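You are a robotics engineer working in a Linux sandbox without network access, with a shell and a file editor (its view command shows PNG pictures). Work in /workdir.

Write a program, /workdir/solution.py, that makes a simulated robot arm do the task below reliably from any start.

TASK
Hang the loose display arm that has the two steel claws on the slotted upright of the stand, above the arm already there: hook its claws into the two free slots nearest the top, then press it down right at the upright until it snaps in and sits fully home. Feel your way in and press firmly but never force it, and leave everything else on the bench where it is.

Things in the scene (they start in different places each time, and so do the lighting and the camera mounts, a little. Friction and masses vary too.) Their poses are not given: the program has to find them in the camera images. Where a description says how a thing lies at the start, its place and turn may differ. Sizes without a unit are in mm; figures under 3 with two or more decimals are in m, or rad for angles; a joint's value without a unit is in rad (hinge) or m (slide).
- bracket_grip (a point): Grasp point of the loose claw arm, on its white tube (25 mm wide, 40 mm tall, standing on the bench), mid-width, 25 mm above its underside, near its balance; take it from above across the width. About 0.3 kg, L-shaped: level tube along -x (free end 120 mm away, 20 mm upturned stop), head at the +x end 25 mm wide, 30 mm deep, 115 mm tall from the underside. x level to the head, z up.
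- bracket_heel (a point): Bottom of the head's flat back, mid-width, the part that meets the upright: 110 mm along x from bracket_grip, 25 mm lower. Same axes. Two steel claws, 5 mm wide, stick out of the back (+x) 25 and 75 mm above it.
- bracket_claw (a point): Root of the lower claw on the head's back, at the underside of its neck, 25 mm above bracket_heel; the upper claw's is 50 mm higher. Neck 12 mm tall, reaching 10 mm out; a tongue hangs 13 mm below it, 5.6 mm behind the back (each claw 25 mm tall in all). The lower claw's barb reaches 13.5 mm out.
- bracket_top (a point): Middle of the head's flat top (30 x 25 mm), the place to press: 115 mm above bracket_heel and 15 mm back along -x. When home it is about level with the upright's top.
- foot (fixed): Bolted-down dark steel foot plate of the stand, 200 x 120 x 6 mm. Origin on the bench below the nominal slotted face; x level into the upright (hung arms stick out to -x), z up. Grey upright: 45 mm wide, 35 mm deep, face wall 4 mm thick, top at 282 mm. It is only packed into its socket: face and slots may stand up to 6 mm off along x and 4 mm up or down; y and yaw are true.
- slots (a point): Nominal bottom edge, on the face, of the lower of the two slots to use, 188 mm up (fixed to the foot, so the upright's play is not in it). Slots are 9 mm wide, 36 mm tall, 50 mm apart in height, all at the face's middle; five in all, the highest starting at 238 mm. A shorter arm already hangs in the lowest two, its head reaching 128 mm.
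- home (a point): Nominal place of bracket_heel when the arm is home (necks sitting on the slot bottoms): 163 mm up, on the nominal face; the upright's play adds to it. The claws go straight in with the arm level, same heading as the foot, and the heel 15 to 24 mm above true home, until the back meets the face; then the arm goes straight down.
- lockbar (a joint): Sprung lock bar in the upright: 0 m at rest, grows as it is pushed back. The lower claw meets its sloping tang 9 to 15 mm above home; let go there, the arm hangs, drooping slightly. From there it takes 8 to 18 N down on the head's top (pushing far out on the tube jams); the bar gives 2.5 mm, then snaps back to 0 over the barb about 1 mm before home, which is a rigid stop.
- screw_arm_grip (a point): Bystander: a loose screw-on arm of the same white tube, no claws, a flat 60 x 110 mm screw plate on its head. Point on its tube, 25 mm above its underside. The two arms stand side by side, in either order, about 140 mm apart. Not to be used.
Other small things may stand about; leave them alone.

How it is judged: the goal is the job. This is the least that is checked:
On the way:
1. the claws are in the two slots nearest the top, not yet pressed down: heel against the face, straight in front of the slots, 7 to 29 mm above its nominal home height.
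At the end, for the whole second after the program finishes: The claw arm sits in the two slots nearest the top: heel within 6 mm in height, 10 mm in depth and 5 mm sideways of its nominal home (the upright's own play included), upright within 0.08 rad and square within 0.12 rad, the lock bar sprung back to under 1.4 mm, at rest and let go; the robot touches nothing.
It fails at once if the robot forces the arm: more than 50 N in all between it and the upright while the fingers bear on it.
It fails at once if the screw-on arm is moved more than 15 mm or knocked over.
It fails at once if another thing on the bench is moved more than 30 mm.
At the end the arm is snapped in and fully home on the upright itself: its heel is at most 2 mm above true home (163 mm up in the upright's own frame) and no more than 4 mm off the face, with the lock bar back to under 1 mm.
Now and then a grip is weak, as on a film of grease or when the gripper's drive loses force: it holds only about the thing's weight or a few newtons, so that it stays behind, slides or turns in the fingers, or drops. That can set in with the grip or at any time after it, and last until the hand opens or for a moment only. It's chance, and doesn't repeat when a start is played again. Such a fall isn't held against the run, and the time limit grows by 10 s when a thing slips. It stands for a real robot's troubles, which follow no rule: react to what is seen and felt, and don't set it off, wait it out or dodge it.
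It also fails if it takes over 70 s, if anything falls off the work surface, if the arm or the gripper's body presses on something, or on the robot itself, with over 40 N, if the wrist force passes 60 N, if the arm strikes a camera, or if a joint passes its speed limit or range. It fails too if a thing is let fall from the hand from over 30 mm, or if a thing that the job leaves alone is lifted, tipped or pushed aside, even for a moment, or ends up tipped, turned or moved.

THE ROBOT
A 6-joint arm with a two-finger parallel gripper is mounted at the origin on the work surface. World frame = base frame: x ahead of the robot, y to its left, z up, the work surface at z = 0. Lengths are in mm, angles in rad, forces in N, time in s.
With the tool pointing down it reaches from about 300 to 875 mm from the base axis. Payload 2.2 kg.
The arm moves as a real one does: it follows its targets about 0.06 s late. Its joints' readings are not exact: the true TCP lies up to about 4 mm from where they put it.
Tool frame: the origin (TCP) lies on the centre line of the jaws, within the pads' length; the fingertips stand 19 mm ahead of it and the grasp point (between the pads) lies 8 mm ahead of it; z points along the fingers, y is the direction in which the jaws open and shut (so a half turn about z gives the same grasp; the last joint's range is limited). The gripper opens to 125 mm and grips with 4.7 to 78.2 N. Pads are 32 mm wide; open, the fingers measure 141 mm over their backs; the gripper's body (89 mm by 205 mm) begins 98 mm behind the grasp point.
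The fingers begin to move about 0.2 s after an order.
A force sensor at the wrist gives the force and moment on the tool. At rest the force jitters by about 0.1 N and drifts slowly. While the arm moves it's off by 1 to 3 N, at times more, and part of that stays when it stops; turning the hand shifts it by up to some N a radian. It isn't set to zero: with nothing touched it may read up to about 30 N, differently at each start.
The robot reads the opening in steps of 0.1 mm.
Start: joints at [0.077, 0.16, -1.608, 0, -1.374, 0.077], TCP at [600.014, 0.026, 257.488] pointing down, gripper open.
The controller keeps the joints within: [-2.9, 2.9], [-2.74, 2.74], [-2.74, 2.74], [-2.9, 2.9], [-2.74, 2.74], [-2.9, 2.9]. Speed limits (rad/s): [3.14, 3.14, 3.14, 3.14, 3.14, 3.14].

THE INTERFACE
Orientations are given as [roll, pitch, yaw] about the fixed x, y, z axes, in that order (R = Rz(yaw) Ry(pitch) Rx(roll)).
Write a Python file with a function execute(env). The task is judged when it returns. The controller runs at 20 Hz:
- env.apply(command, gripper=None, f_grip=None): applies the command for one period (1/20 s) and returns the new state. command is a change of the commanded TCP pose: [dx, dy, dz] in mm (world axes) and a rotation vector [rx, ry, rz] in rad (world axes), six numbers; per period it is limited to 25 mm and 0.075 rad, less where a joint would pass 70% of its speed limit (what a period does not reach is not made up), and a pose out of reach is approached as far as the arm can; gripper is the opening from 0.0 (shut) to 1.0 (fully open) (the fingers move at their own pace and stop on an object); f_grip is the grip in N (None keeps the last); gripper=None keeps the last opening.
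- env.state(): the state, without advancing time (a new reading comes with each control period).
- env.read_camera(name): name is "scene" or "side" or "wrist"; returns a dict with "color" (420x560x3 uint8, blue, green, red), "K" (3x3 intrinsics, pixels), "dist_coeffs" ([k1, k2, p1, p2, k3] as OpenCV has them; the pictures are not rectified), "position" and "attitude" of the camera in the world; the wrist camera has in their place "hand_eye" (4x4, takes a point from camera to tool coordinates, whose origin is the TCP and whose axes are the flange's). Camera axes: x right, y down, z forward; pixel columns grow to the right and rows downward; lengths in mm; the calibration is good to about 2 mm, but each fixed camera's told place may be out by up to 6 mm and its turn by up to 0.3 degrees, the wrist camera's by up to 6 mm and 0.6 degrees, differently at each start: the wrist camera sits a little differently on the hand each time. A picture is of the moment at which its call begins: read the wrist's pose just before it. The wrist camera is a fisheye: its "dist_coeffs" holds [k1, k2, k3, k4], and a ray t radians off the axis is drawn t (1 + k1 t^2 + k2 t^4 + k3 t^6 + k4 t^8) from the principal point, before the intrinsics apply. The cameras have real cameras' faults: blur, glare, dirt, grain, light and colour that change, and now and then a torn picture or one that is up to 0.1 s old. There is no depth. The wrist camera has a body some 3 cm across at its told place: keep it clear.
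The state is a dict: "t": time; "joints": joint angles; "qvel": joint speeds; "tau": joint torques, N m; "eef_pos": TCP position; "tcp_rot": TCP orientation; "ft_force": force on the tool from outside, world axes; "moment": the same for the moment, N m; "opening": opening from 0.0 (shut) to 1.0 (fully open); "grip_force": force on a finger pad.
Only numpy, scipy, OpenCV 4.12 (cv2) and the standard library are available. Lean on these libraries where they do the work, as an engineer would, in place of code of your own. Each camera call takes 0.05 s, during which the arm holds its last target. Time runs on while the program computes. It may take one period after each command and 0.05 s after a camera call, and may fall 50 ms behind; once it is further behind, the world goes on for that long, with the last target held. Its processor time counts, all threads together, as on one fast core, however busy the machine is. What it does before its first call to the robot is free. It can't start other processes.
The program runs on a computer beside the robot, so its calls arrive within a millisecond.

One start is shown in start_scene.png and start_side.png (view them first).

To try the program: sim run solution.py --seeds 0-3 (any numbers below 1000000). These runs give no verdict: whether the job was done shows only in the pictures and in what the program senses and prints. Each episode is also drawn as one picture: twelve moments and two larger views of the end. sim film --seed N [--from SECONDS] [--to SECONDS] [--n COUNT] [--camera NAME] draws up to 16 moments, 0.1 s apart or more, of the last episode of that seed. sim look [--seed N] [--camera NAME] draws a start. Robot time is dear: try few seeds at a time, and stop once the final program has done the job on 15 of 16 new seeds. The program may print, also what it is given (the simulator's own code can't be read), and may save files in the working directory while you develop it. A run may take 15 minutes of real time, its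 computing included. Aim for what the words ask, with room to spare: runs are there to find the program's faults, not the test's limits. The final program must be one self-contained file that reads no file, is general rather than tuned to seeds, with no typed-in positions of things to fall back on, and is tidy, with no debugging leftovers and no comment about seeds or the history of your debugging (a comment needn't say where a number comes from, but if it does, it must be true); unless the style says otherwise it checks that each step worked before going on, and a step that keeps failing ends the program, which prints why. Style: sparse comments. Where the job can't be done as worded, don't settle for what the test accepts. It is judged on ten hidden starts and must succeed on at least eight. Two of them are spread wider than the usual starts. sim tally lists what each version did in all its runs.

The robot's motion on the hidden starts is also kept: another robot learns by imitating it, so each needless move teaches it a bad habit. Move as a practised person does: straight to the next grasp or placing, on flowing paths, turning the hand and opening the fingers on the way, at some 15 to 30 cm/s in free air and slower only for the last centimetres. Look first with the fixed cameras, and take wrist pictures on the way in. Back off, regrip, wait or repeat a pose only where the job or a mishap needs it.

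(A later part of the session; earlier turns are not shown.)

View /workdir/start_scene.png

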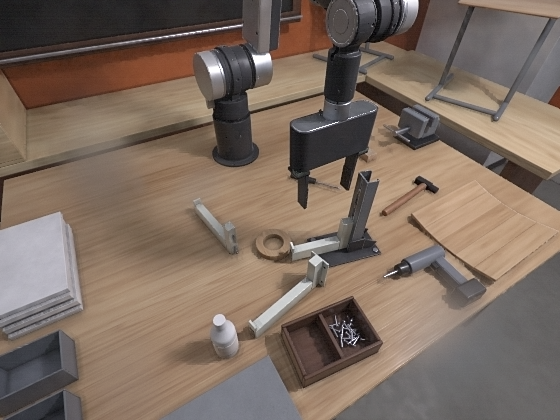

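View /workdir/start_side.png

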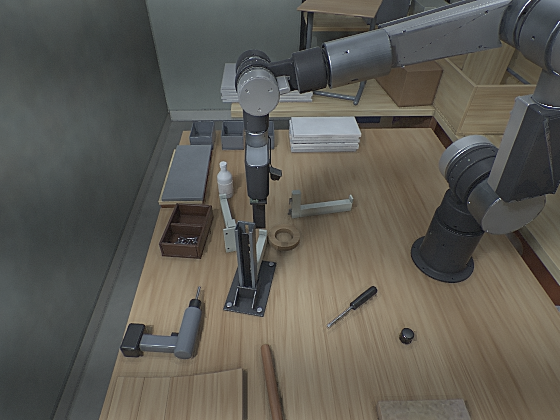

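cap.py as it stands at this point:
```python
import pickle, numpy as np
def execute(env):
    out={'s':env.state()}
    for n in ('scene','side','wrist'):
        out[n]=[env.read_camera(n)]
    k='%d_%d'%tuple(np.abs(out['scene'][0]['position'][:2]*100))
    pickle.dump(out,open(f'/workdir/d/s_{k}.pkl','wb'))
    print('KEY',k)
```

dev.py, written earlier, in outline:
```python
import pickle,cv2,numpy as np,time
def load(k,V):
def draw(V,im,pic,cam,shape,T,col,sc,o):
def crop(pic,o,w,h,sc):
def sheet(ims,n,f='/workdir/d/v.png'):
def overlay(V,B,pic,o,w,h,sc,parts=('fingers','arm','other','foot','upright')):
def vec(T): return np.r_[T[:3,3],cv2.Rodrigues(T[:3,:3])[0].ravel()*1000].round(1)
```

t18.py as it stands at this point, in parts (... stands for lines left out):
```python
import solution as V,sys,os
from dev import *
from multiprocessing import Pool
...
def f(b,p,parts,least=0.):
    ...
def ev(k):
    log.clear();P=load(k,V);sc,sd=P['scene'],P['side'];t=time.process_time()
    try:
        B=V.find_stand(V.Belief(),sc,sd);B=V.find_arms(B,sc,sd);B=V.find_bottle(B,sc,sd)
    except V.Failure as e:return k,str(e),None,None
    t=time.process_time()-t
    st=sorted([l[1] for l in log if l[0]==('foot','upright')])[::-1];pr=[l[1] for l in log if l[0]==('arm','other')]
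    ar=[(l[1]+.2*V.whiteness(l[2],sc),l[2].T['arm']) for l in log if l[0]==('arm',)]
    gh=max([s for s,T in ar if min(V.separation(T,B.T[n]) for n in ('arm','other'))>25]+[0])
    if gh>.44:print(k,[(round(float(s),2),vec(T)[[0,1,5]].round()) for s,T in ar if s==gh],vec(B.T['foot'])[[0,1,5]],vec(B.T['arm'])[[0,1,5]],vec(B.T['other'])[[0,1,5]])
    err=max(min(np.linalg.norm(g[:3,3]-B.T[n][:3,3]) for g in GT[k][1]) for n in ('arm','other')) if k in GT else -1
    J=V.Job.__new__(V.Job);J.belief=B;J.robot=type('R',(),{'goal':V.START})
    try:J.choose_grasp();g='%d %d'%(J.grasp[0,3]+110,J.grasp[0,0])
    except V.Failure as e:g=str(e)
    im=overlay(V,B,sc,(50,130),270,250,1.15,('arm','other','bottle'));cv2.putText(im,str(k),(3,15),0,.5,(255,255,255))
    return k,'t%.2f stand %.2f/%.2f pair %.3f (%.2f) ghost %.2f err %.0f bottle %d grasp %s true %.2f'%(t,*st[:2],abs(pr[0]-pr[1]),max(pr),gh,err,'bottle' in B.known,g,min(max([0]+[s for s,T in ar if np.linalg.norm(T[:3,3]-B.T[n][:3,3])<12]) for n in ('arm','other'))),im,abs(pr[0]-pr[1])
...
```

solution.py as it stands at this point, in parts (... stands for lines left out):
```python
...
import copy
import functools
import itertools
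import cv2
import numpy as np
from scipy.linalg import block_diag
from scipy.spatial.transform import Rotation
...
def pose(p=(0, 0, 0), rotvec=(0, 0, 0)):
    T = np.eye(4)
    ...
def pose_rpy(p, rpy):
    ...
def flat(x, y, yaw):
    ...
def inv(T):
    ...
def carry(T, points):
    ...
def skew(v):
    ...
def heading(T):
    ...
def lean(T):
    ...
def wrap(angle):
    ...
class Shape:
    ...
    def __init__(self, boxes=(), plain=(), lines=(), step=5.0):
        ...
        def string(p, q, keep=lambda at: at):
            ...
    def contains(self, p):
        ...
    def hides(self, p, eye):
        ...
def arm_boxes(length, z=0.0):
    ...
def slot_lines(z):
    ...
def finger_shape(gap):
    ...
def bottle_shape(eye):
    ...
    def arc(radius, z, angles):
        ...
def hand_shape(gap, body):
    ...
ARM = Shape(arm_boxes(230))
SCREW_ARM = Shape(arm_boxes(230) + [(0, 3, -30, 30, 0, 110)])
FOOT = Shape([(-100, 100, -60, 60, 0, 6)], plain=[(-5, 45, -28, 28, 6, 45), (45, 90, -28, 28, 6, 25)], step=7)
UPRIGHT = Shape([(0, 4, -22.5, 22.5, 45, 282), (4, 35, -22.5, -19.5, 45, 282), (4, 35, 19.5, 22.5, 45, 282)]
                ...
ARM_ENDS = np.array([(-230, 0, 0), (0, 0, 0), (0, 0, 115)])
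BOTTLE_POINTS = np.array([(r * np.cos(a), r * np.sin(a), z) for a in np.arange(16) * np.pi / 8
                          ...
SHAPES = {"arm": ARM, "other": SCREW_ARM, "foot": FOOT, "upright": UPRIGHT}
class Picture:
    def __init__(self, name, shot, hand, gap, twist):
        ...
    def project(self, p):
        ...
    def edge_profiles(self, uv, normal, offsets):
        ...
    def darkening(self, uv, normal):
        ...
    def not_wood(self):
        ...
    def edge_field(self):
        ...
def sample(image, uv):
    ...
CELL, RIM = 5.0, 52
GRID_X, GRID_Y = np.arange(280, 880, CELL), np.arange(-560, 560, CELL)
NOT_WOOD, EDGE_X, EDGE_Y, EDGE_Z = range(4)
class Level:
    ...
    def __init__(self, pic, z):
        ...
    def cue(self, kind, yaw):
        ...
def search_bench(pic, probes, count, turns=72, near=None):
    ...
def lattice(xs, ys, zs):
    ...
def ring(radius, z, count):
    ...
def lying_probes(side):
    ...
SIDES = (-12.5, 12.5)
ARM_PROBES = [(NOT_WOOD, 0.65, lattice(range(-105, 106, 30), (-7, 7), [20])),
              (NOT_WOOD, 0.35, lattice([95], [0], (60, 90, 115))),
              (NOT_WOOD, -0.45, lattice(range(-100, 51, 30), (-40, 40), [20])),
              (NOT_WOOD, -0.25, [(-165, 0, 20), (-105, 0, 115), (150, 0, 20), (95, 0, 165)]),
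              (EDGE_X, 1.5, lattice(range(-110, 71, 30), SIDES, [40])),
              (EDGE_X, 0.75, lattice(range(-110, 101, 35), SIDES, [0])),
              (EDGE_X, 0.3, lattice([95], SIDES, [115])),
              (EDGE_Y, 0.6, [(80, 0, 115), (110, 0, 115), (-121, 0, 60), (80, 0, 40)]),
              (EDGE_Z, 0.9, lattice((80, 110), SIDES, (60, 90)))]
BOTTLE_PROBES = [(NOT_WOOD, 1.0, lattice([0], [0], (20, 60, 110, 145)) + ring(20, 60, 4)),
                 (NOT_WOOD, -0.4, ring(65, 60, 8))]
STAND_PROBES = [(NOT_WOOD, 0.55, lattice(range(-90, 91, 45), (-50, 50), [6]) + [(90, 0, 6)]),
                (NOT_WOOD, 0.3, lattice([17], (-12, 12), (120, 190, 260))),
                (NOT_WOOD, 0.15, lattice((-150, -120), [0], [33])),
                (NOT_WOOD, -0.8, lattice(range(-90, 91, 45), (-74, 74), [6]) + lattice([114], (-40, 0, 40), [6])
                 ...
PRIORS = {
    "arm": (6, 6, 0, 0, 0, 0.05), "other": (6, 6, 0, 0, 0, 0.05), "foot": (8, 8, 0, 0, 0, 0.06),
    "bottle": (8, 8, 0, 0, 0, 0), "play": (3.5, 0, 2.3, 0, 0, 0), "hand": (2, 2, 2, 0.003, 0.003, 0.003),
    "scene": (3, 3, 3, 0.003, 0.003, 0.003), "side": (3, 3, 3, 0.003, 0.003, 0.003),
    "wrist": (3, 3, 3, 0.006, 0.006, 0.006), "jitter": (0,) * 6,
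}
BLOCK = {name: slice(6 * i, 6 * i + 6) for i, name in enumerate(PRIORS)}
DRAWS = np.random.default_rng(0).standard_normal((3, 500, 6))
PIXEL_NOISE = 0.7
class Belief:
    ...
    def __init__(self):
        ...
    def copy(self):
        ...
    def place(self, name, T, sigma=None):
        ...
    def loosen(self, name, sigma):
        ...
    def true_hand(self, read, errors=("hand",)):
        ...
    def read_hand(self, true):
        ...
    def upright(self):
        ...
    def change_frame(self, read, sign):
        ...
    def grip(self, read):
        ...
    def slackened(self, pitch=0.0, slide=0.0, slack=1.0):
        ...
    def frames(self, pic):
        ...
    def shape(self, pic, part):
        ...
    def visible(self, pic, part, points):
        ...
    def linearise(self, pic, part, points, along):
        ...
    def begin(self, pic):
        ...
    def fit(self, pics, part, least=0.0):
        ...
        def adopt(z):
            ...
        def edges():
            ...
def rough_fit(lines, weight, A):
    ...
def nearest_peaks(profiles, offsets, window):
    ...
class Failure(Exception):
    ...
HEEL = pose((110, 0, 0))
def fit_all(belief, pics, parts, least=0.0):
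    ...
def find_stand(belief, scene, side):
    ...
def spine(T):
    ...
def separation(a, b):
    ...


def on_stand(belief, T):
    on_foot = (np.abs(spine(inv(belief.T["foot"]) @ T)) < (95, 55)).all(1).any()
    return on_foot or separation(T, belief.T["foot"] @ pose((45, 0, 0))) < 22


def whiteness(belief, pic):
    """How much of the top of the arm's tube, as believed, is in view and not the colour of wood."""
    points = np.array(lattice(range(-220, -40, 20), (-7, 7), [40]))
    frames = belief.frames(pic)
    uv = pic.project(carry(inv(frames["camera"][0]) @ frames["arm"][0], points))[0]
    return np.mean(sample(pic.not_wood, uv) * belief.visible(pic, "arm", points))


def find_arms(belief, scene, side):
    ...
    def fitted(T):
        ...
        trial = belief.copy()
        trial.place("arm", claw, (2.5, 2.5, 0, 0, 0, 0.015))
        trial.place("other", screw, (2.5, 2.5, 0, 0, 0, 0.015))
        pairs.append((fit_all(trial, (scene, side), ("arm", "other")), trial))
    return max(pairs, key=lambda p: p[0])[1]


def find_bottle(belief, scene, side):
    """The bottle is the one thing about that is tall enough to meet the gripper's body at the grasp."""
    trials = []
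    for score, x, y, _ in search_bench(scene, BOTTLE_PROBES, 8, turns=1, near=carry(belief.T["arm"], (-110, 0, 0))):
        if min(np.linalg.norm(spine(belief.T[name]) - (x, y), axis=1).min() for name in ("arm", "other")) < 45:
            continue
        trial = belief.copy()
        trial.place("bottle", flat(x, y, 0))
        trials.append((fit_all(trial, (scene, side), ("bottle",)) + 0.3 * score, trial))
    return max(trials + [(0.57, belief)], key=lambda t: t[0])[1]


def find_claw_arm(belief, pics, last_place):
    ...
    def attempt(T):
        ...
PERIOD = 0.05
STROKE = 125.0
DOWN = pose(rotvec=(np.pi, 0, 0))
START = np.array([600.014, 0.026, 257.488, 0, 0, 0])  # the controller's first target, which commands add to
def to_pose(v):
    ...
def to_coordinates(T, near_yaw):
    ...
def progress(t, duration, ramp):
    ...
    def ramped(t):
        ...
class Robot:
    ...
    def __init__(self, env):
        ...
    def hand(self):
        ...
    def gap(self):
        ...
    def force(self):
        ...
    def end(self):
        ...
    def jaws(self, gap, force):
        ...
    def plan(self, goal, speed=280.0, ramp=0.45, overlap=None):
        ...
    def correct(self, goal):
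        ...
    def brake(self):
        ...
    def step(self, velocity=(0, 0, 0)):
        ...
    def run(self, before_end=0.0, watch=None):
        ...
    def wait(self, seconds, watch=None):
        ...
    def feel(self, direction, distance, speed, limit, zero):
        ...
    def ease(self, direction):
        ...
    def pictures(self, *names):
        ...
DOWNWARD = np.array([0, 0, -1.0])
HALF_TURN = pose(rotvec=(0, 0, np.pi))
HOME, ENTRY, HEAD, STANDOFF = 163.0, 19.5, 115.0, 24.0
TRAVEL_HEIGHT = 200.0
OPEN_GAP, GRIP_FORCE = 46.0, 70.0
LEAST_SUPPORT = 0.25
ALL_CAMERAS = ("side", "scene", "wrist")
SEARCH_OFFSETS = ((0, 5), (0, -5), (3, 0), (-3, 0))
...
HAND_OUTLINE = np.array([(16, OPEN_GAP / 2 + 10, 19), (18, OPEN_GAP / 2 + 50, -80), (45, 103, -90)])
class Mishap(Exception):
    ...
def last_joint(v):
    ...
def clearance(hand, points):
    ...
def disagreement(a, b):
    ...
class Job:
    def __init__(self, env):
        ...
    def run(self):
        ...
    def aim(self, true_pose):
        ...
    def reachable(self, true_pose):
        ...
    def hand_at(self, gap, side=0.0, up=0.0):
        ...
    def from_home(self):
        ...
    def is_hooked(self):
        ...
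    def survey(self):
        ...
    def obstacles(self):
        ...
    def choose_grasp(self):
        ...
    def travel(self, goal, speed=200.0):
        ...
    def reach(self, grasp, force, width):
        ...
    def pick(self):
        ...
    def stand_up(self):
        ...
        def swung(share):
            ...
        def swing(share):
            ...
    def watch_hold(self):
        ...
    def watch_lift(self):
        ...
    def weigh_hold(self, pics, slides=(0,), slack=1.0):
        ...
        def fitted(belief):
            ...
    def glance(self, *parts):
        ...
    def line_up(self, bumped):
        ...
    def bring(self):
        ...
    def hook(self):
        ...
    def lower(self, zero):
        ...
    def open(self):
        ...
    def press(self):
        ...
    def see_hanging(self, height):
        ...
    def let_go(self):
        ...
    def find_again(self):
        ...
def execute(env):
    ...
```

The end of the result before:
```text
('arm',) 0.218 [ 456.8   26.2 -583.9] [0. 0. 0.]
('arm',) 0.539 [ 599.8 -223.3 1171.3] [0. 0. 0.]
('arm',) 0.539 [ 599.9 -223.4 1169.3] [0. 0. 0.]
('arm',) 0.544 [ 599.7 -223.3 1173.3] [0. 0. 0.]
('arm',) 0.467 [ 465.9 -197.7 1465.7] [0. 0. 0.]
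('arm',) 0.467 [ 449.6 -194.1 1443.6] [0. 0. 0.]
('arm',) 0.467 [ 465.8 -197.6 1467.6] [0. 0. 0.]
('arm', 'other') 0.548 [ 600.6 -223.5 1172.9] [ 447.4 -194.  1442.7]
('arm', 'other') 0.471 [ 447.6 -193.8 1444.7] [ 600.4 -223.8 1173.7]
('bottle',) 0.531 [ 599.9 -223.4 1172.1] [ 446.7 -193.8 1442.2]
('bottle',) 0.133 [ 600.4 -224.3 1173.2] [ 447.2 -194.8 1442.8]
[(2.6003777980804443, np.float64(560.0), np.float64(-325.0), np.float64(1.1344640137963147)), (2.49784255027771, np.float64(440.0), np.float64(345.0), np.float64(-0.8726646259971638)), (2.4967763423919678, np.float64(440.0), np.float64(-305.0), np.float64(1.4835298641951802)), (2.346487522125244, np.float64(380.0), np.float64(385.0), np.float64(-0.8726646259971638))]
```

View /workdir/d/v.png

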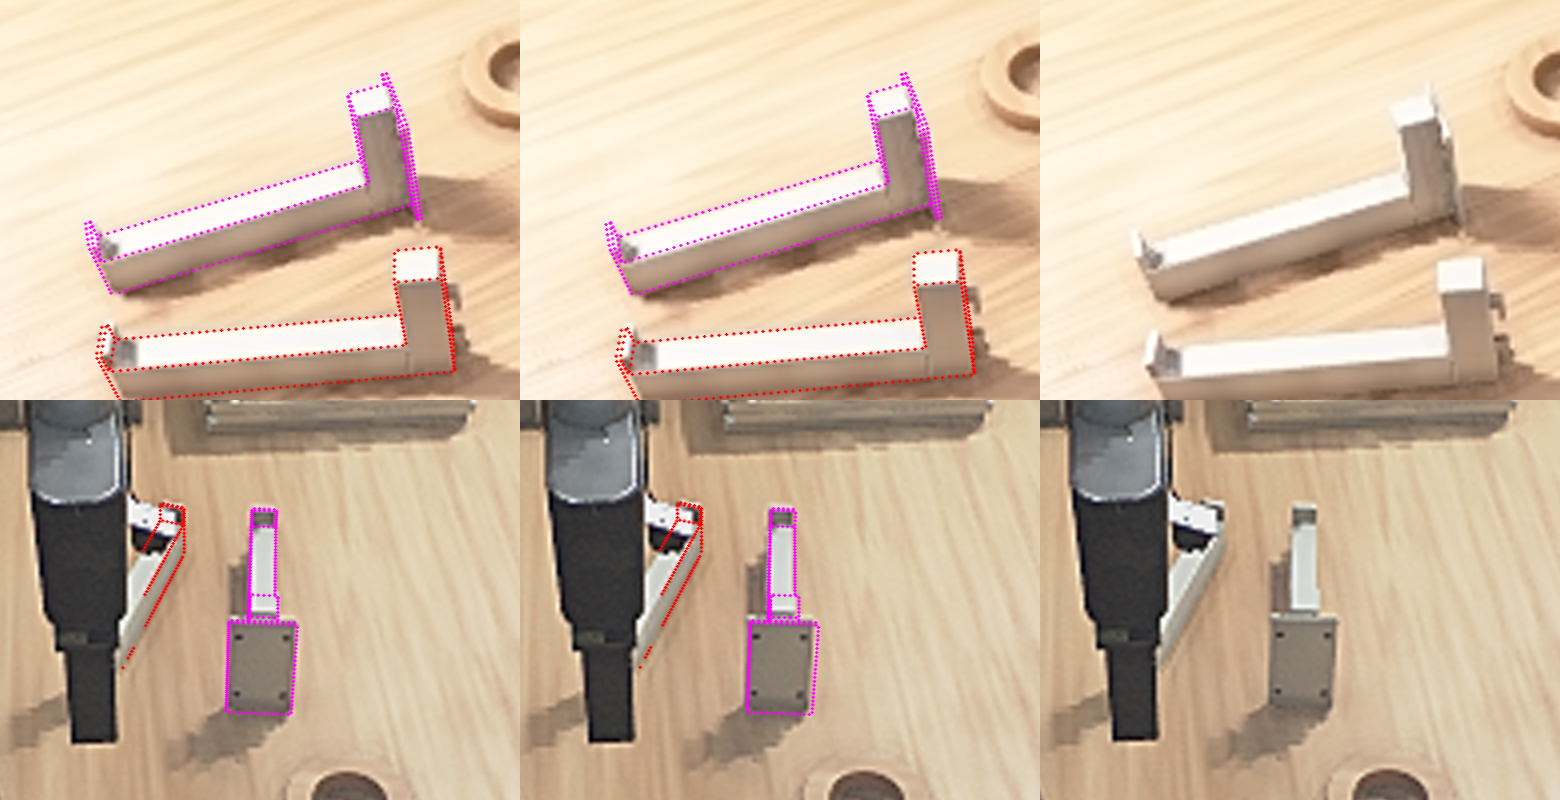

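```bash
cd /workdir && python3 - <<'P'
s=open('vis.py').read()
a=s.index("def whiteness");b=s.index("def find_bottle")
s=s[:a]+'''def whiteness(belief, pic, part):
    """How much of the top of an arm's tube, as believed, is in view and not the colour of wood."""
    points = np.array(lattice(range(-220, -40, 20), (-7, 7), [40]))
    frames = belief.frames(pic)
    uv = pic.project(carry(inv(frames["camera"][0]) @ frames[part][0], points))[0]
    return np.mean(sample(pic.not_wood, uv) * belief.visible(pic, part, points))


def find_arms(belief, scene, side):
    """Both loose arms, the claw arm told from the other by the screw plate."""
    def fitted(part, T):
        trial = belief.copy()
        trial.place(part, T)
        return fit_all(trial, (scene, side), (part,)) + 0.2 * whiteness(trial, scene, part), trial.T[part]

    def refined(part, T):
        return max((fitted(part, T @ flat(0, 0, turn)) for turn in (0, -0.06, 0.06)), key=lambda t: t[0])[1]

    places = [(score, flat(*place) @ HEEL) for score, *place in search_bench(scene, ARM_PROBES, 12)]
    trials = [(score, fitted("arm", T)[0], T) for score, T in places if not on_stand(belief, T)]
    good = [T for _, merit, T in sorted(trials, key=lambda t: -0.15 * t[0] - t[1]) if merit > 0.45]
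    apart = [T for T in good if separation(T, good[0]) > 25]
    if not apart:
        raise Failure("the two loose arms are not both to be seen")
    pairs = []
    for claw, screw in ((good[0], apart[0]), (apart[0], good[0])):
        trial = belief.copy()
        for part, T in (("arm", claw), ("other", screw)):
            trial.place(part, refined(part, T), (3, 3, 0, 0, 0, 0.02))
        pairs.append((fit_all(trial, (scene, side), ("arm", "other")), trial))
    return max(pairs, key=lambda p: p[0])[1]


'''+s[b:]
open('vis.py','w').write(s)
s=open('t18.py').read()
s=s.replace("(l[1]+.2*V.whiteness(l[2],sc),l[2].T['arm']) for l in log if l[0]==('arm',)","(l[1]+.2*V.whiteness(l[2],sc,l[0][0]),l[2].T[l[0][0]]) for l in log if l[0] in(('arm',),('other',))").replace("gh>.44","gh>.5")
open('t18.py','w').write(s)
P
cat vis.py task.py > solution.py;OMP_NUM_THREADS=1 OPENBLAS_NUM_THREADS=1 python3 t18.py > d/a.txt; awk '/array/||$6<0.03||$11>6||$18<0.6||$9>0.45||$1==8' d/a.txt
sim run cap.py --seeds 300-339 > d/out.txt; python3 - <<'P'
import re,os
for m in re.finditer(r'seed (\d+): (?:(?!\nseed \d+: ).)*?KEY (\d+_\d+)',open('d/out.txt').read(),re.S): os.replace(f'd/s_{m[2]}.pkl',f'd/s{m[1]}.pkl')
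P
echo; OMP_NUM_THREADS=1 OPENBLAS_NUM_THREADS=1 python3 t18.py 300 340
```

View /workdir/d/v.png

```text
7 t0.58 stand 0.63/0.48 pair 0.075 (0.50) ghost 0.24 err 7 bottle 1 grasp 0 -1 true 0.69
8 t0.58 stand 0.60/0.27 pair 0.076 (0.55) ghost 0.32 err 2 bottle 1 grasp 0 1 true 0.72
13 t0.65 stand 0.61/0.47 pair 0.042 (0.51) ghost 0.39 err 9 bottle 1 grasp 0 1 true 0.66
205 t0.64 stand 0.64/0.28 pair 0.021 (0.57) ghost 0.41 err 7 bottle 0 grasp 0 -1 true 0.77
220 t0.60 stand 0.59/0.31 pair 0.074 (0.62) ghost 0.47 err 2 bottle 1 grasp 0 1 true 0.82
228 t0.69 stand 0.56/0.34 pair 0.069 (0.59) ghost 0.47 err 3 bottle 1 grasp 0 -1 true 0.76
237 t0.67 stand 0.57/0.34 pair 0.068 (0.57) ghost 0.46 err 4 bottle 1 grasp 0 -1 true 0.76
244 t0.62 stand 0.53/0.43 pair 0.035 (0.42) ghost 0.31 err 4 bottle 0 grasp 0 1 true 0.56
246 t0.62 stand 0.60/0.48 pair 0.016 (0.51) ghost 0.37 err 3 bottle 0 grasp 0 1 true 0.64

300 t0.62 stand 0.59/0.45 pair 0.054 (0.49) ghost 0.35 err -1 bottle 0 grasp -20 1 true 0.65
301 t0.64 stand 0.57/0.34 pair 0.091 (0.50) ghost 0.44 err -1 bottle 1 grasp 0 1 true 0.65
302 t0.63 stand 0.57/0.24 pair 0.051 (0.56) ghost 0.34 err -1 bottle 0 grasp 0 -1 true 0.74
303 t0.57 stand 0.59/0.29 pair 0.066 (0.50) ghost 0.22 err -1 bottle 0 grasp 0 1 true 0.68
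304 t0.60 stand 0.57/0.41 pair 0.055 (0.50) ghost 0.34 err -1 bottle 1 grasp 0 1 true 0.70
305 t0.61 stand 0.58/0.44 pair 0.047 (0.55) ghost 0.41 err -1 bottle 0 grasp 0 1 true 0.70
306 t0.63 stand 0.60/0.48 pair 0.037 (0.48) ghost 0.39 err -1 bottle 0 grasp 0 -1 true 0.68
307 t0.58 stand 0.55/0.31 pair 0.049 (0.53) ghost 0.14 err -1 bottle 1 grasp 0 1 true 0.72
308 t0.63 stand 0.56/0.45 pair 0.076 (0.48) ghost 0.35 err -1 bottle 1 grasp 0 -1 true 0.62
309 t0.72 stand 0.53/0.25 pair 0.082 (0.57) ghost 0.36 err -1 bottle 1 grasp 0 -1 true 0.76
310 t0.69 stand 0.58/0.44 pair 0.066 (0.58) ghost 0.20 err -1 bottle 1 grasp 0 -1 true 0.74
311 t0.67 stand 0.57/0.45 pair 0.068 (0.55) ghost 0.32 err -1 bottle 0 grasp 0 1 true 0.69
312 t0.57 stand 0.44/0.22 pair 0.034 (0.53) ghost 0.35 err -1 bottle 0 grasp 0 1 true 0.71
313 t0.62 stand 0.55/0.40 pair 0.037 (0.52) ghost 0.17 err -1 bottle 0 grasp 0 1 true 0.69
314 t0.68 stand 0.57/0.47 pair 0.078 (0.51) ghost 0.32 err -1 bottle 1 grasp 0 -1 true 0.67
315 t0.65 stand 0.49/0.37 pair 0.073 (0.56) ghost 0.00 err -1 bottle 0 grasp 0 -1 true 0.72
316 t0.63 stand 0.53/0.25 pair 0.046 (0.45) ghost 0.29 err -1 bottle 1 grasp 0 1 true 0.64
317 t0.71 stand 0.60/0.48 pair 0.084 (0.57) ghost 0.37 err -1 bottle 1 grasp 0 1 true 0.75
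318 t0.63 stand 0.57/0.41 pair 0.072 (0.53) ghost 0.44 err -1 bottle 0 grasp 0 -1 true 0.70
319 t0.63 stand 0.58/0.45 pair 0.082 (0.56) ghost 0.36 err -1 bottle 0 grasp 0 -1 true 0.75
320 t0.61 stand 0.59/0.46 pair 0.083 (0.61) ghost 0.39 err -1 bottle 1 grasp 0 1 true 0.80
321 t0.67 stand 0.53/0.42 pair 0.055 (0.55) ghost 0.10 err -1 bottle 1 grasp 0 -1 true 0.71
322 t0.68 stand 0.53/0.42 pair 0.074 (0.50) ghost 0.37 err -1 bottle 1 grasp 0 1 true 0.69
323 t0.64 stand 0.59/0.45 pair 0.071 (0.59) ghost 0.22 err -1 bottle 0 grasp 0 1 true 0.77
324 t0.58 stand 0.55/0.42 pair 0.046 (0.51) ghost 0.25 err -1 bottle 0 grasp 0 1 true 0.69
325 t0.61 stand 0.55/0.29 pair 0.068 (0.55) ghost 0.37 err -1 bottle 1 grasp 0 1 true 0.72
326 t0.60 stand 0.51/0.40 pair 0.055 (0.45) ghost 0.33 err -1 bottle 1 grasp 0 -1 true 0.64
327 t0.62 stand 0.57/0.45 pair 0.084 (0.60) ghost 0.14 err -1 bottle 1 grasp 0 -1 true 0.72
328 t0.62 stand 0.53/0.41 pair 0.057 (0.51) ghost 0.25 err -1 bottle 1 grasp 0 1 true 0.69
329 t0.67 stand 0.59/0.44 pair 0.061 (0.55) ghost 0.38 err -1 bottle 1 grasp 0 1 true 0.75
330 t0.64 stand 0.58/0.34 pair 0.062 (0.53) ghost 0.29 err -1 bottle 0 grasp 0 1 true 0.72
331 t0.62 stand 0.58/0.45 pair 0.064 (0.56) ghost 0.26 err -1 bottle 1 grasp 0 -1 true 0.75
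332 t0.57 stand 0.56/0.45 pair 0.035 (0.58) ghost 0.28 err -1 bottle 0 grasp 0 -1 true 0.76
333 t0.64 stand 0.53/0.40 pair 0.058 (0.58) ghost 0.20 err -1 bottle 0 grasp 0 -1 true 0.78
334 t0.64 stand 0.62/0.33 pair 0.076 (0.57) ghost 0.31 err -1 bottle 0 grasp 0 1 true 0.72
335 t0.65 stand 0.57/0.44 pair 0.101 (0.53) ghost 0.41 err -1 bottle 0 grasp 0 1 true 0.72
336 t0.56 stand 0.56/0.44 pair 0.058 (0.54) ghost 0.23 err -1 bottle 0 grasp 0 -1 true 0.73
337 t0.65 stand 0.61/0.46 pair 0.070 (0.52) ghost 0.44 err -1 bottle 0 grasp 0 1 true 0.71
338 t0.59 stand 0.57/0.27 pair 0.060 (0.52) ghost 0.23 err -1 bottle 0 grasp 10 1 true 0.71
339 t0.62 stand 0.60/0.39 pair 0.064 (0.50) ghost 0.19 err -1 bottle 0 grasp 0 1 true 0.70
```

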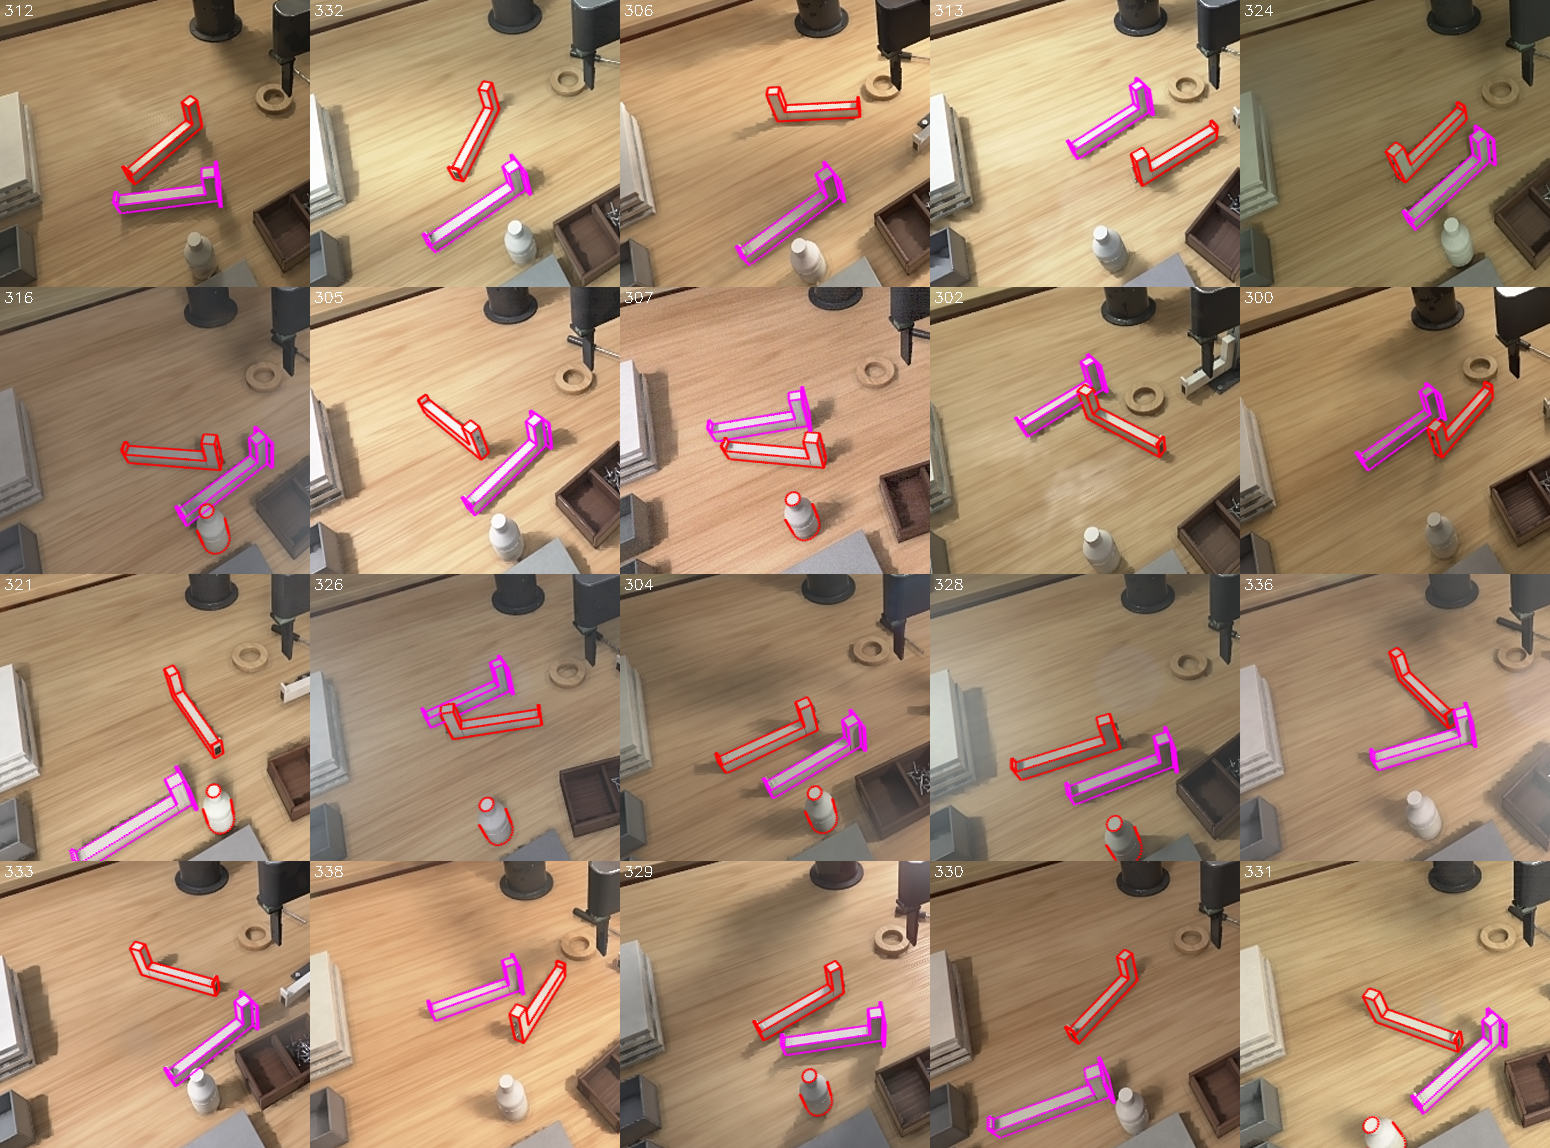

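```bash
cd /workdir && cat > t21.py <<'P'
import solution as V
from dev import *
ims=[]
for k in (312,315):
    P=load(k,V);B=V.find_stand(V.Belief(),P['scene'],P['side']);print(vec(B.T['play']))
    ims+=[around(V,B,P[n],'upright',(-30,0,120),200,200,1.9) for n in ('scene','side')]
for k in (28,29,31,32):
    L=pickle.load(open(f'd/r{k}.pkl','rb'));ps=L['pics']
    held=[l for l in L['looks'] if l[6]];l=held[0]
    i=next(i for i in range(l[1]+1,len(ps)-2) if [p[0] for p in ps[i:i+3]]==['side','scene','wrist'] and ps[i][4]>28)
    B=V.Belief();B.T,B.known,B.P=dict(l[4]),l[5],l[7]
    pics=[V.Picture(p[0],p[2],*p[3:6]) for p in ps[i:i+3]];t=time.time()
    stood=[x for x in L['looks'] if x[1]<l[1] and not x[6]][-1][4]['arm']
    C=V.find_claw_arm(B,pics,stood);print(k,round(time.time()-t,2),C and (vec(C.T['arm']),V.lean(C.T['arm'])))
    ims.append(overlay(V,C or B,pics[1],(80,110),300,300,380/300,('arm',) if C else ()))
sheet([cv2.resize(i,(380,380)) for i in ims],4)
P
OMP_NUM_THREADS=1 python3 t21.py
```

View /workdir/d/v.png

```text
[ 1.5  0.  -1.2  0.   0.   0. ]
[-2.9 -0.   2.9  0.   0.   0. ]
28 1.13 None
29 1.07 None
31 1.11 (array([ 413.7, -155.5,   12.5,  125.6, 2161.6, 2161.6]), np.float64(1.5707963267948966))
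32 1.17 (array([ 456.5,  -94.1,   12.5, 1089.5, 1379.2, 1379.2]), np.float64(1.5707963267948966))
```

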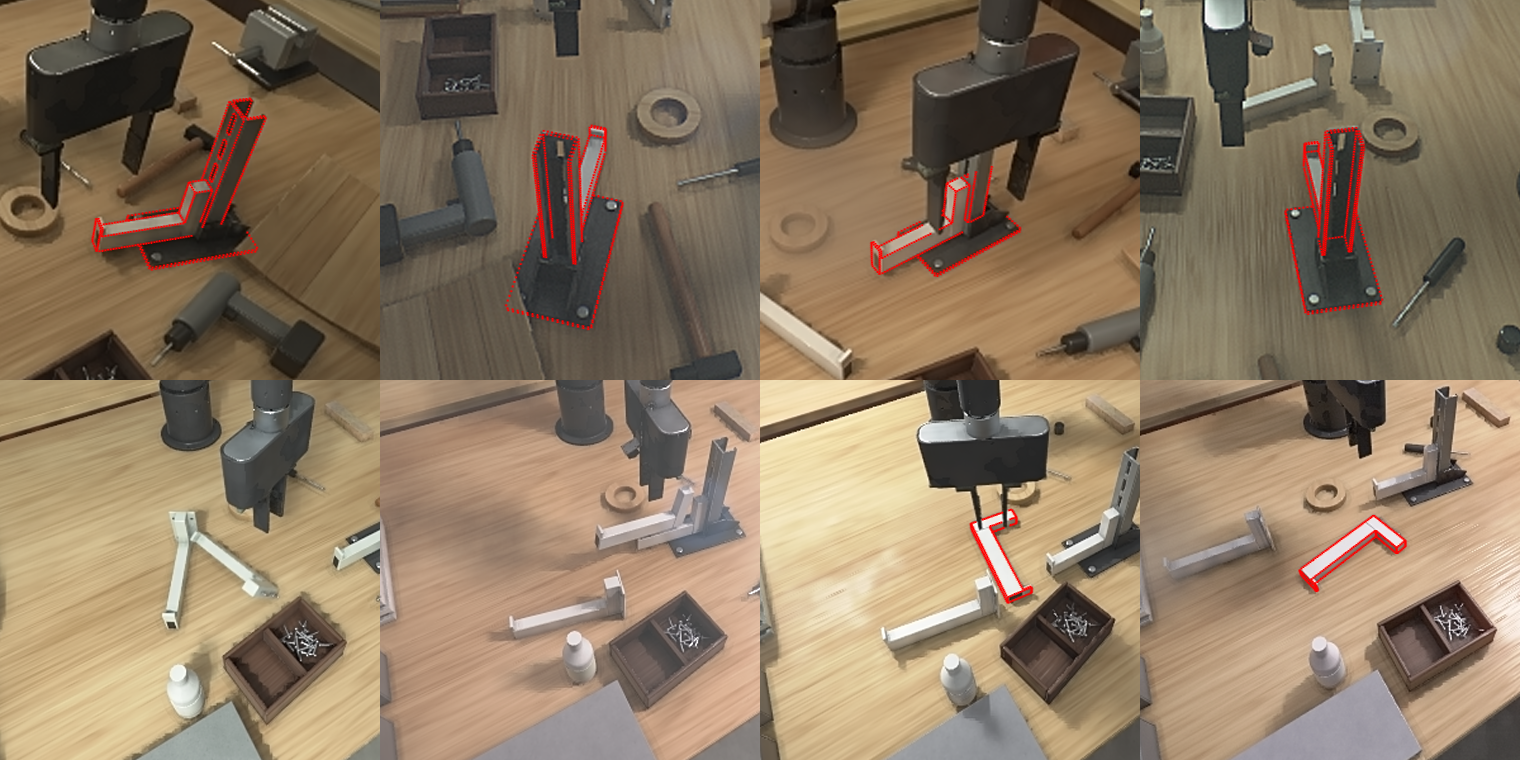

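```bash
cd /workdir && cat vis.py task.py > solution.py; awk 'length>120{print FNR}' solution.py; python3 -m pyflakes solution.py; sim run solution.py --seeds 102,400-403
```

```text
seed 102: ran (14.35 s, 0.7 s of it while the program computed)
  peaks (forces smoothed over 0.04 s; joint_speed as a share of its limit): {'wrist_N': 28.06, 'joint_speed': 0.38}
  printed:
    The arm is hung and pressed home.
seed 400: ran (14.26 s, 0.71 s of it while the program computed)
  peaks (forces smoothed over 0.04 s; joint_speed as a share of its limit): {'wrist_N': 28.4, 'joint_speed': 0.52}
  printed:
    The arm is hung and pressed home.
seed 401: ran (15.85 s, 0.6 s of it while the program computed)
  peaks (forces smoothed over 0.04 s; joint_speed as a share of its limit): {'wrist_N': 26.68, 'joint_speed': 0.4}
  printed:
    The arm is hung and pressed home.
seed 402: ran (13.17 s, 0.78 s of it while the program computed)
  peaks (forces smoothed over 0.04 s; joint_speed as a share of its limit): {'wrist_N': 26.57, 'joint_speed': 0.53}
  printed:
    The arm is hung and pressed home.
seed 403: ran (14.27 s, 0.62 s of it while the program computed)
  peaks (forces smoothed over 0.04 s; joint_speed as a share of its limit): {'wrist_N': 25.58, 'joint_speed': 0.44}
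  printed:
    The arm is hung and pressed home.
seed 102 drawn, picture: /workdir/pics/film_168_102.png
seed 400 drawn, picture: /workdir/pics/film_168_400.png
seed 401 drawn, picture: /workdir/pics/film_168_401.png
seed 402 drawn, picture: /workdir/pics/film_168_402.png
seed 403 drawn, picture: /workdir/pics/film_168_403.png
5 run
```

```bash
cd /workdir && sim run solution.py --seeds 404-409
```

View /workdir/pics/film_168_401.png

```text
seed 404: ran (13.47 s, 0.72 s of it while the program computed)
  peaks (forces smoothed over 0.04 s; joint_speed as a share of its limit): {'wrist_N': 26.75, 'joint_speed': 0.54}
  printed:
    The arm is hung and pressed home.
seed 405: ran (18.28 s, 0.63 s of it while the program computed)
  peaks (forces smoothed over 0.04 s; joint_speed as a share of its limit): {'wrist_N': 27.33, 'joint_speed': 0.46}
  printed:
    Mishap: the grip went weak
    The arm is hung and pressed home.
seed 406: ran (13.39 s, 0.59 s of it while the program computed)
  peaks (forces smoothed over 0.04 s; joint_speed as a share of its limit): {'wrist_N': 25.67, 'joint_speed': 0.24}
  printed:
    The arm is hung and pressed home.
seed 407: ran (14.07 s, 0.68 s of it while the program computed)
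  peaks (forces smoothed over 0.04 s; joint_speed as a share of its limit): {'wrist_N': 27.55, 'joint_speed': 0.26}
  printed:
    The arm is hung and pressed home.
seed 408: ran (15.03 s, 0.58 s of it while the program computed)
  peaks (forces smoothed over 0.04 s; joint_speed as a share of its limit): {'wrist_N': 28.22, 'joint_speed': 0.35}
  printed:
    The arm is hung and pressed home.
seed 409: ran (13.5 s, 0.55 s of it while the program computed)
  peaks (forces smoothed over 0.04 s; joint_speed as a share of its limit): {'wrist_N': 25.75, 'joint_speed': 0.43}
  printed:
    The arm is hung and pressed home.
seed 404 drawn, picture: /workdir/pics/film_174_404.png
seed 405 drawn, picture: /workdir/pics/film_174_405.png
seed 406 drawn, picture: /workdir/pics/film_174_406.png
seed 407 drawn, picture: /workdir/pics/film_174_407.png
seed 408 drawn, picture: /workdir/pics/film_174_408.png
seed 409 drawn, picture: /workdir/pics/film_174_409.png
6 run
```

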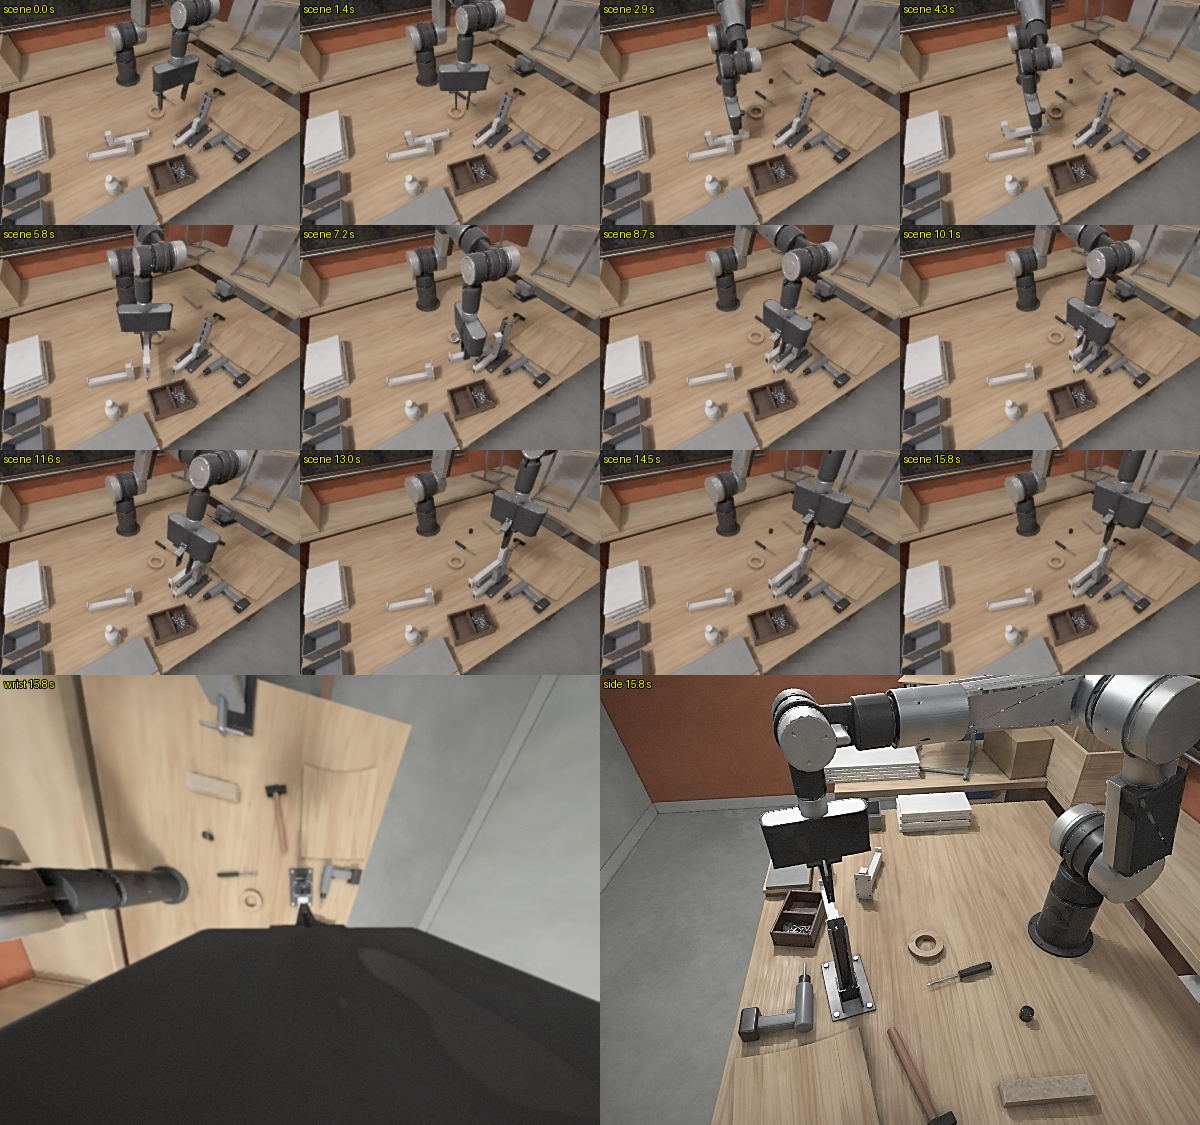

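```bash
cd /workdir && sim run solution.py --seeds 410-415; sim tally | tail -5
```

```text
seed 410: ran (19.93 s, 0.68 s of it while the program computed)
  peaks (forces smoothed over 0.04 s; joint_speed as a share of its limit): {'wrist_N': 28.26, 'joint_speed': 0.4}
  printed:
    Mishap: the arm does not stay firm in the fingers
    The arm is hung and pressed home.
seed 411: ran (14.05 s, 0.6 s of it while the program computed)
  peaks (forces smoothed over 0.04 s; joint_speed as a share of its limit): {'wrist_N': 26.46, 'joint_speed': 0.35}
  printed:
    The arm is hung and pressed home.
seed 412: ran (14.4 s, 0.75 s of it while the program computed)
  peaks (forces smoothed over 0.04 s; joint_speed as a share of its limit): {'wrist_N': 29.02, 'joint_speed': 0.55}
  printed:
    The arm is hung and pressed home.
seed 413: ran (13.51 s, 0.76 s of it while the program computed)
  peaks (forces smoothed over 0.04 s; joint_speed as a share of its limit): {'wrist_N': 28.01, 'joint_speed': 0.59}
  printed:
    The arm is hung and pressed home.
seed 414: ran (14.54 s, 0.59 s of it while the program computed)
  peaks (forces smoothed over 0.04 s; joint_speed as a share of its limit): {'wrist_N': 28.46, 'joint_speed': 0.24}
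  printed:
    The arm is hung and pressed home.
seed 415: ran (14.26 s, 0.61 s of it while the program computed)
  peaks (forces smoothed over 0.04 s; joint_speed as a share of its limit): {'wrist_N': 27.26, 'joint_speed': 0.53}
  printed:
    The arm is hung and pressed home.
seed 410 drawn, picture: /workdir/pics/film_180_410.png
seed 411 drawn, picture: /workdir/pics/film_180_411.png
seed 412 drawn, picture: /workdir/pics/film_180_412.png
seed 413 drawn, picture: /workdir/pics/film_180_413.png
seed 414 drawn, picture: /workdir/pics/film_180_414.png
seed 415 drawn, picture: /workdir/pics/film_180_415.png
6 run
version 9, trial.py: 4 runs, on seeds 28-31; peak wrist force 29 N, highest fall 148 mm, largest shift of a thing to be left alone 163 mm
version 10, trial.py: 4 runs, on seeds 28-29,31-32; peak wrist force 29 N, highest fall 147 mm, largest shift of a thing to be left alone 163 mm
version 11, solution.py: 4 runs, on seeds 100-103; peak wrist force 29 N, highest fall 0 mm, largest shift of a thing to be left alone 0 mm
version 12, cap.py: 88 runs, on seeds 200-247,300-339; peak wrist force 0 N, highest fall 0 mm, largest shift of a thing to be left alone 0 mm
version 13, solution.py as it stands: 17 runs, on seeds 102,400-415; peak wrist force 29 N, highest fall 1 mm, largest shift of a thing to be left alone 0 mm
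```

```bash
cd /workdir && sim film --seed 410 --from 3.2 --to 9 --n 12; python3 - <<'P'
import subprocess,re,cv2,numpy as np
T=dict(zip(range(400,416),(14.2,15.8,13.1,14.2,13.4,18.2,13.3,14.0,15.0,13.4,19.9,14.0,14.3,13.4,14.5,14.2)));ims=[]
for k,t in T.items():
    o=subprocess.run(f'sim film --seed {k} --from {t-.25:.2f} --to {t-.05:.2f} --n 1 --camera scene',shell=True,capture_output=True,text=True).stdout
    im=cv2.imread(re.search(r'/workdir/\S+png',o)[0])
    if k==400:print(o,im.shape)
    ims.append(im)
import pickle;pickle.dump(ims,open('d/ends.pkl','wb'))
P
```

```text
picture: /workdir/pics/part_4_410.png
picture: /workdir/pics/part_5_400.png
 (450, 1200, 3)
```

```bash
cd /workdir && python3 - <<'P'
from dev import *
ims=pickle.load(open('d/ends.pkl','rb'));print([ (i.sum((0,2))>0).sum() for i in ims][:2])
sheet([cv2.resize(i[70:310,240:500],None,fx=1.5,fy=1.5,interpolation=cv2.INTER_CUBIC) for i in ims],4)
P
```

View /workdir/d/v.png

View /workdir/pics/part_4_410.png

```text
[np.int64(600), np.int64(600)]
```

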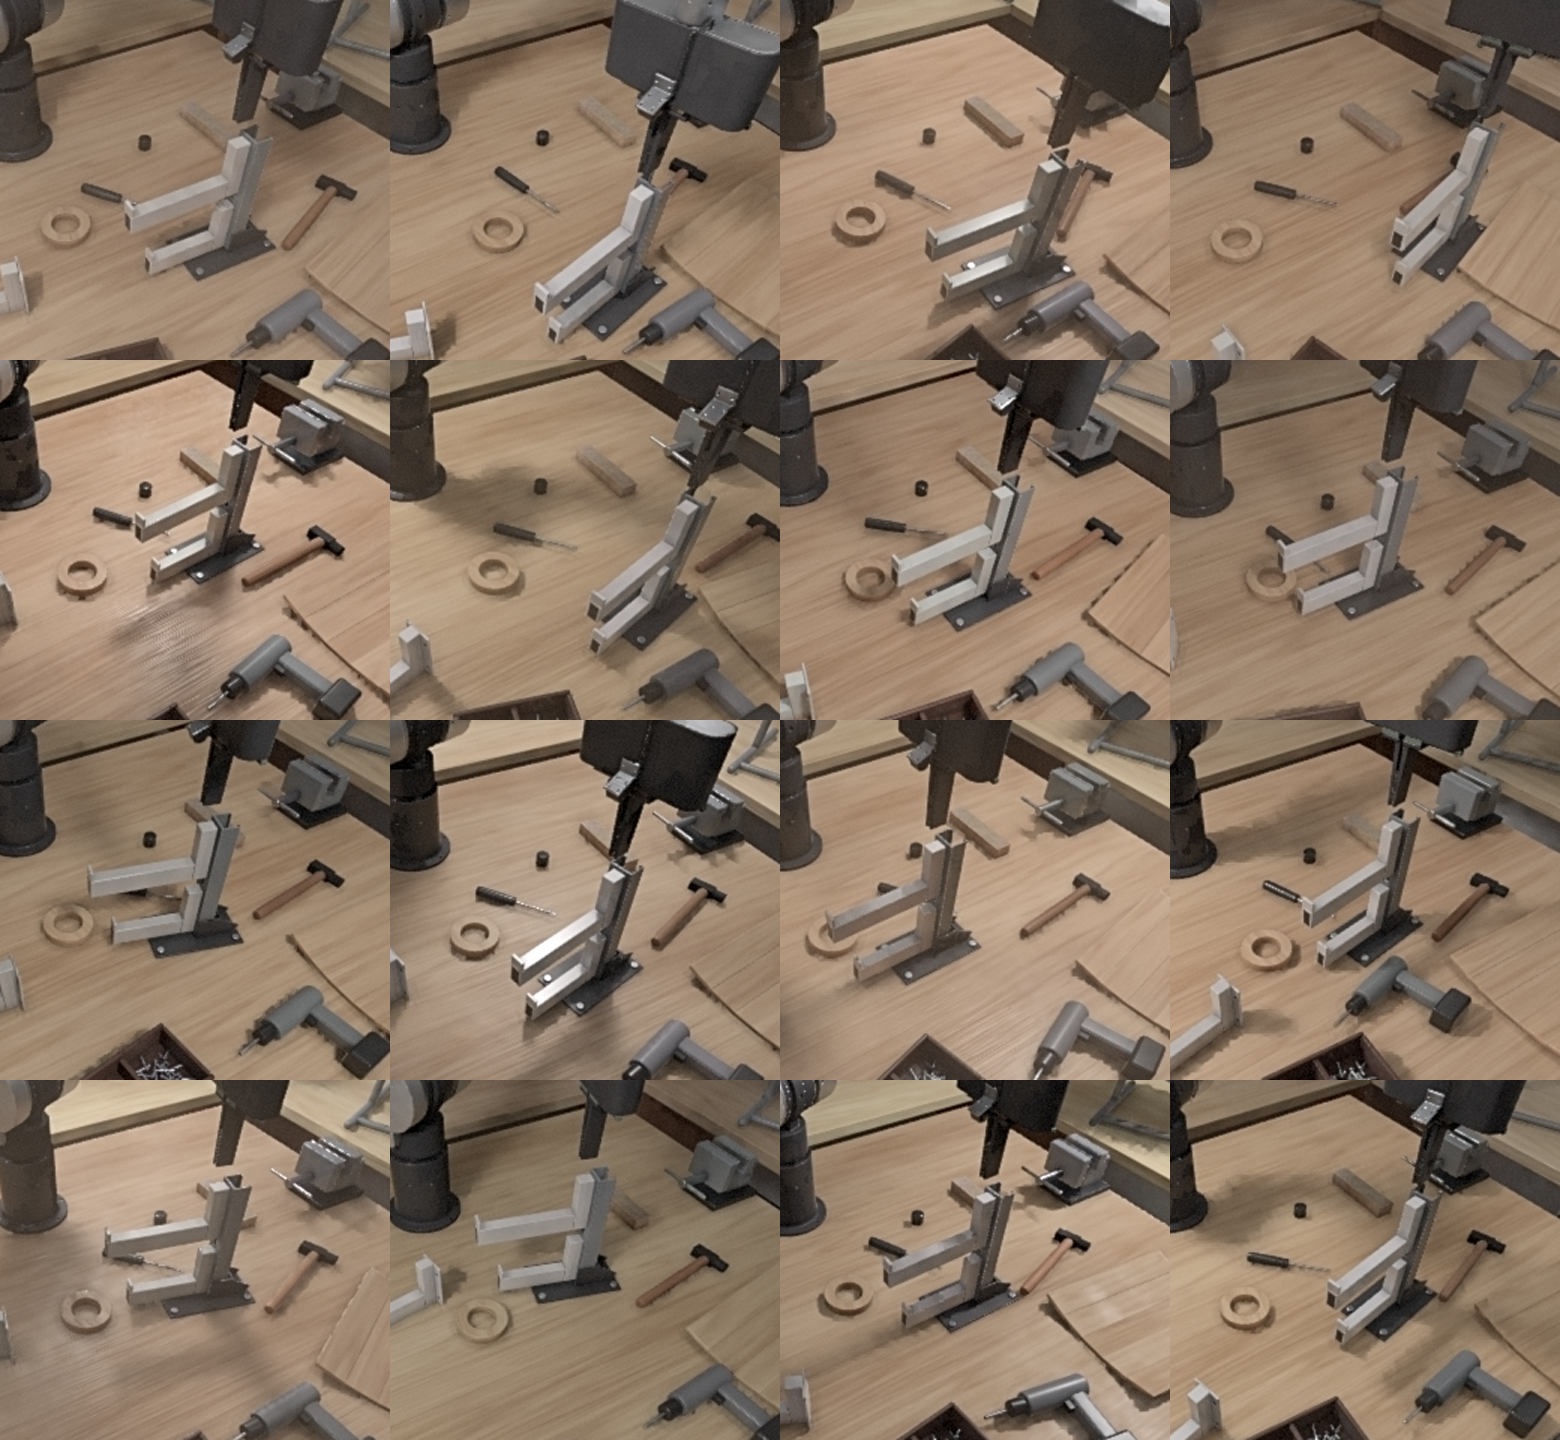

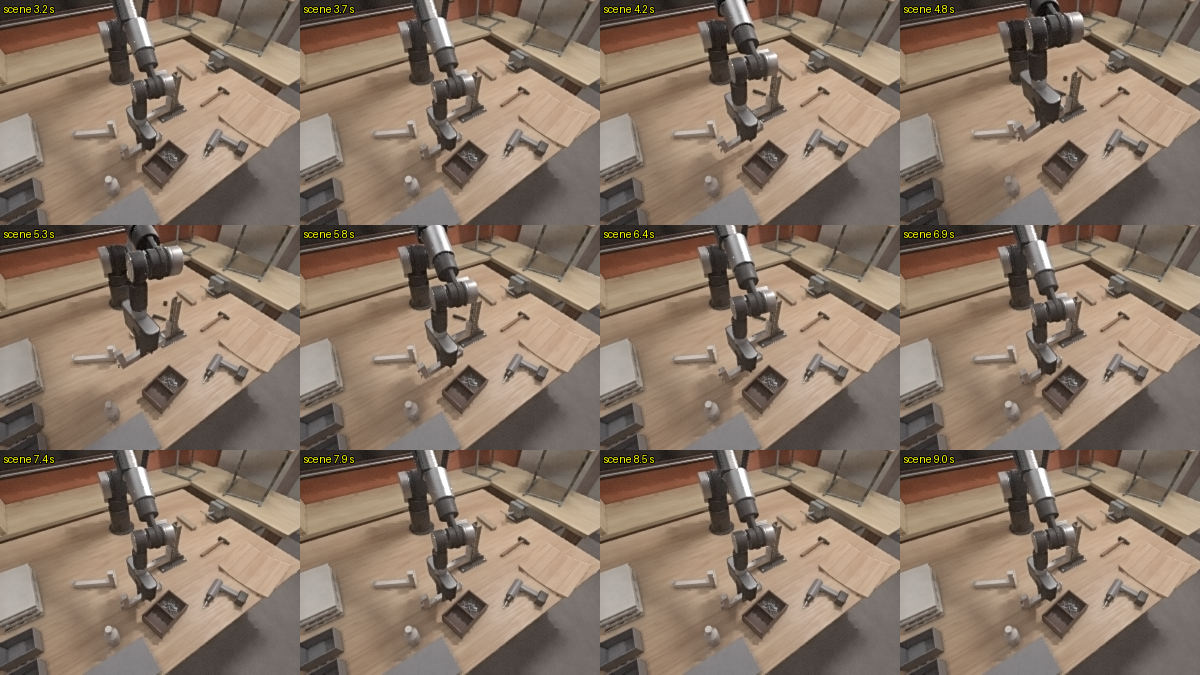

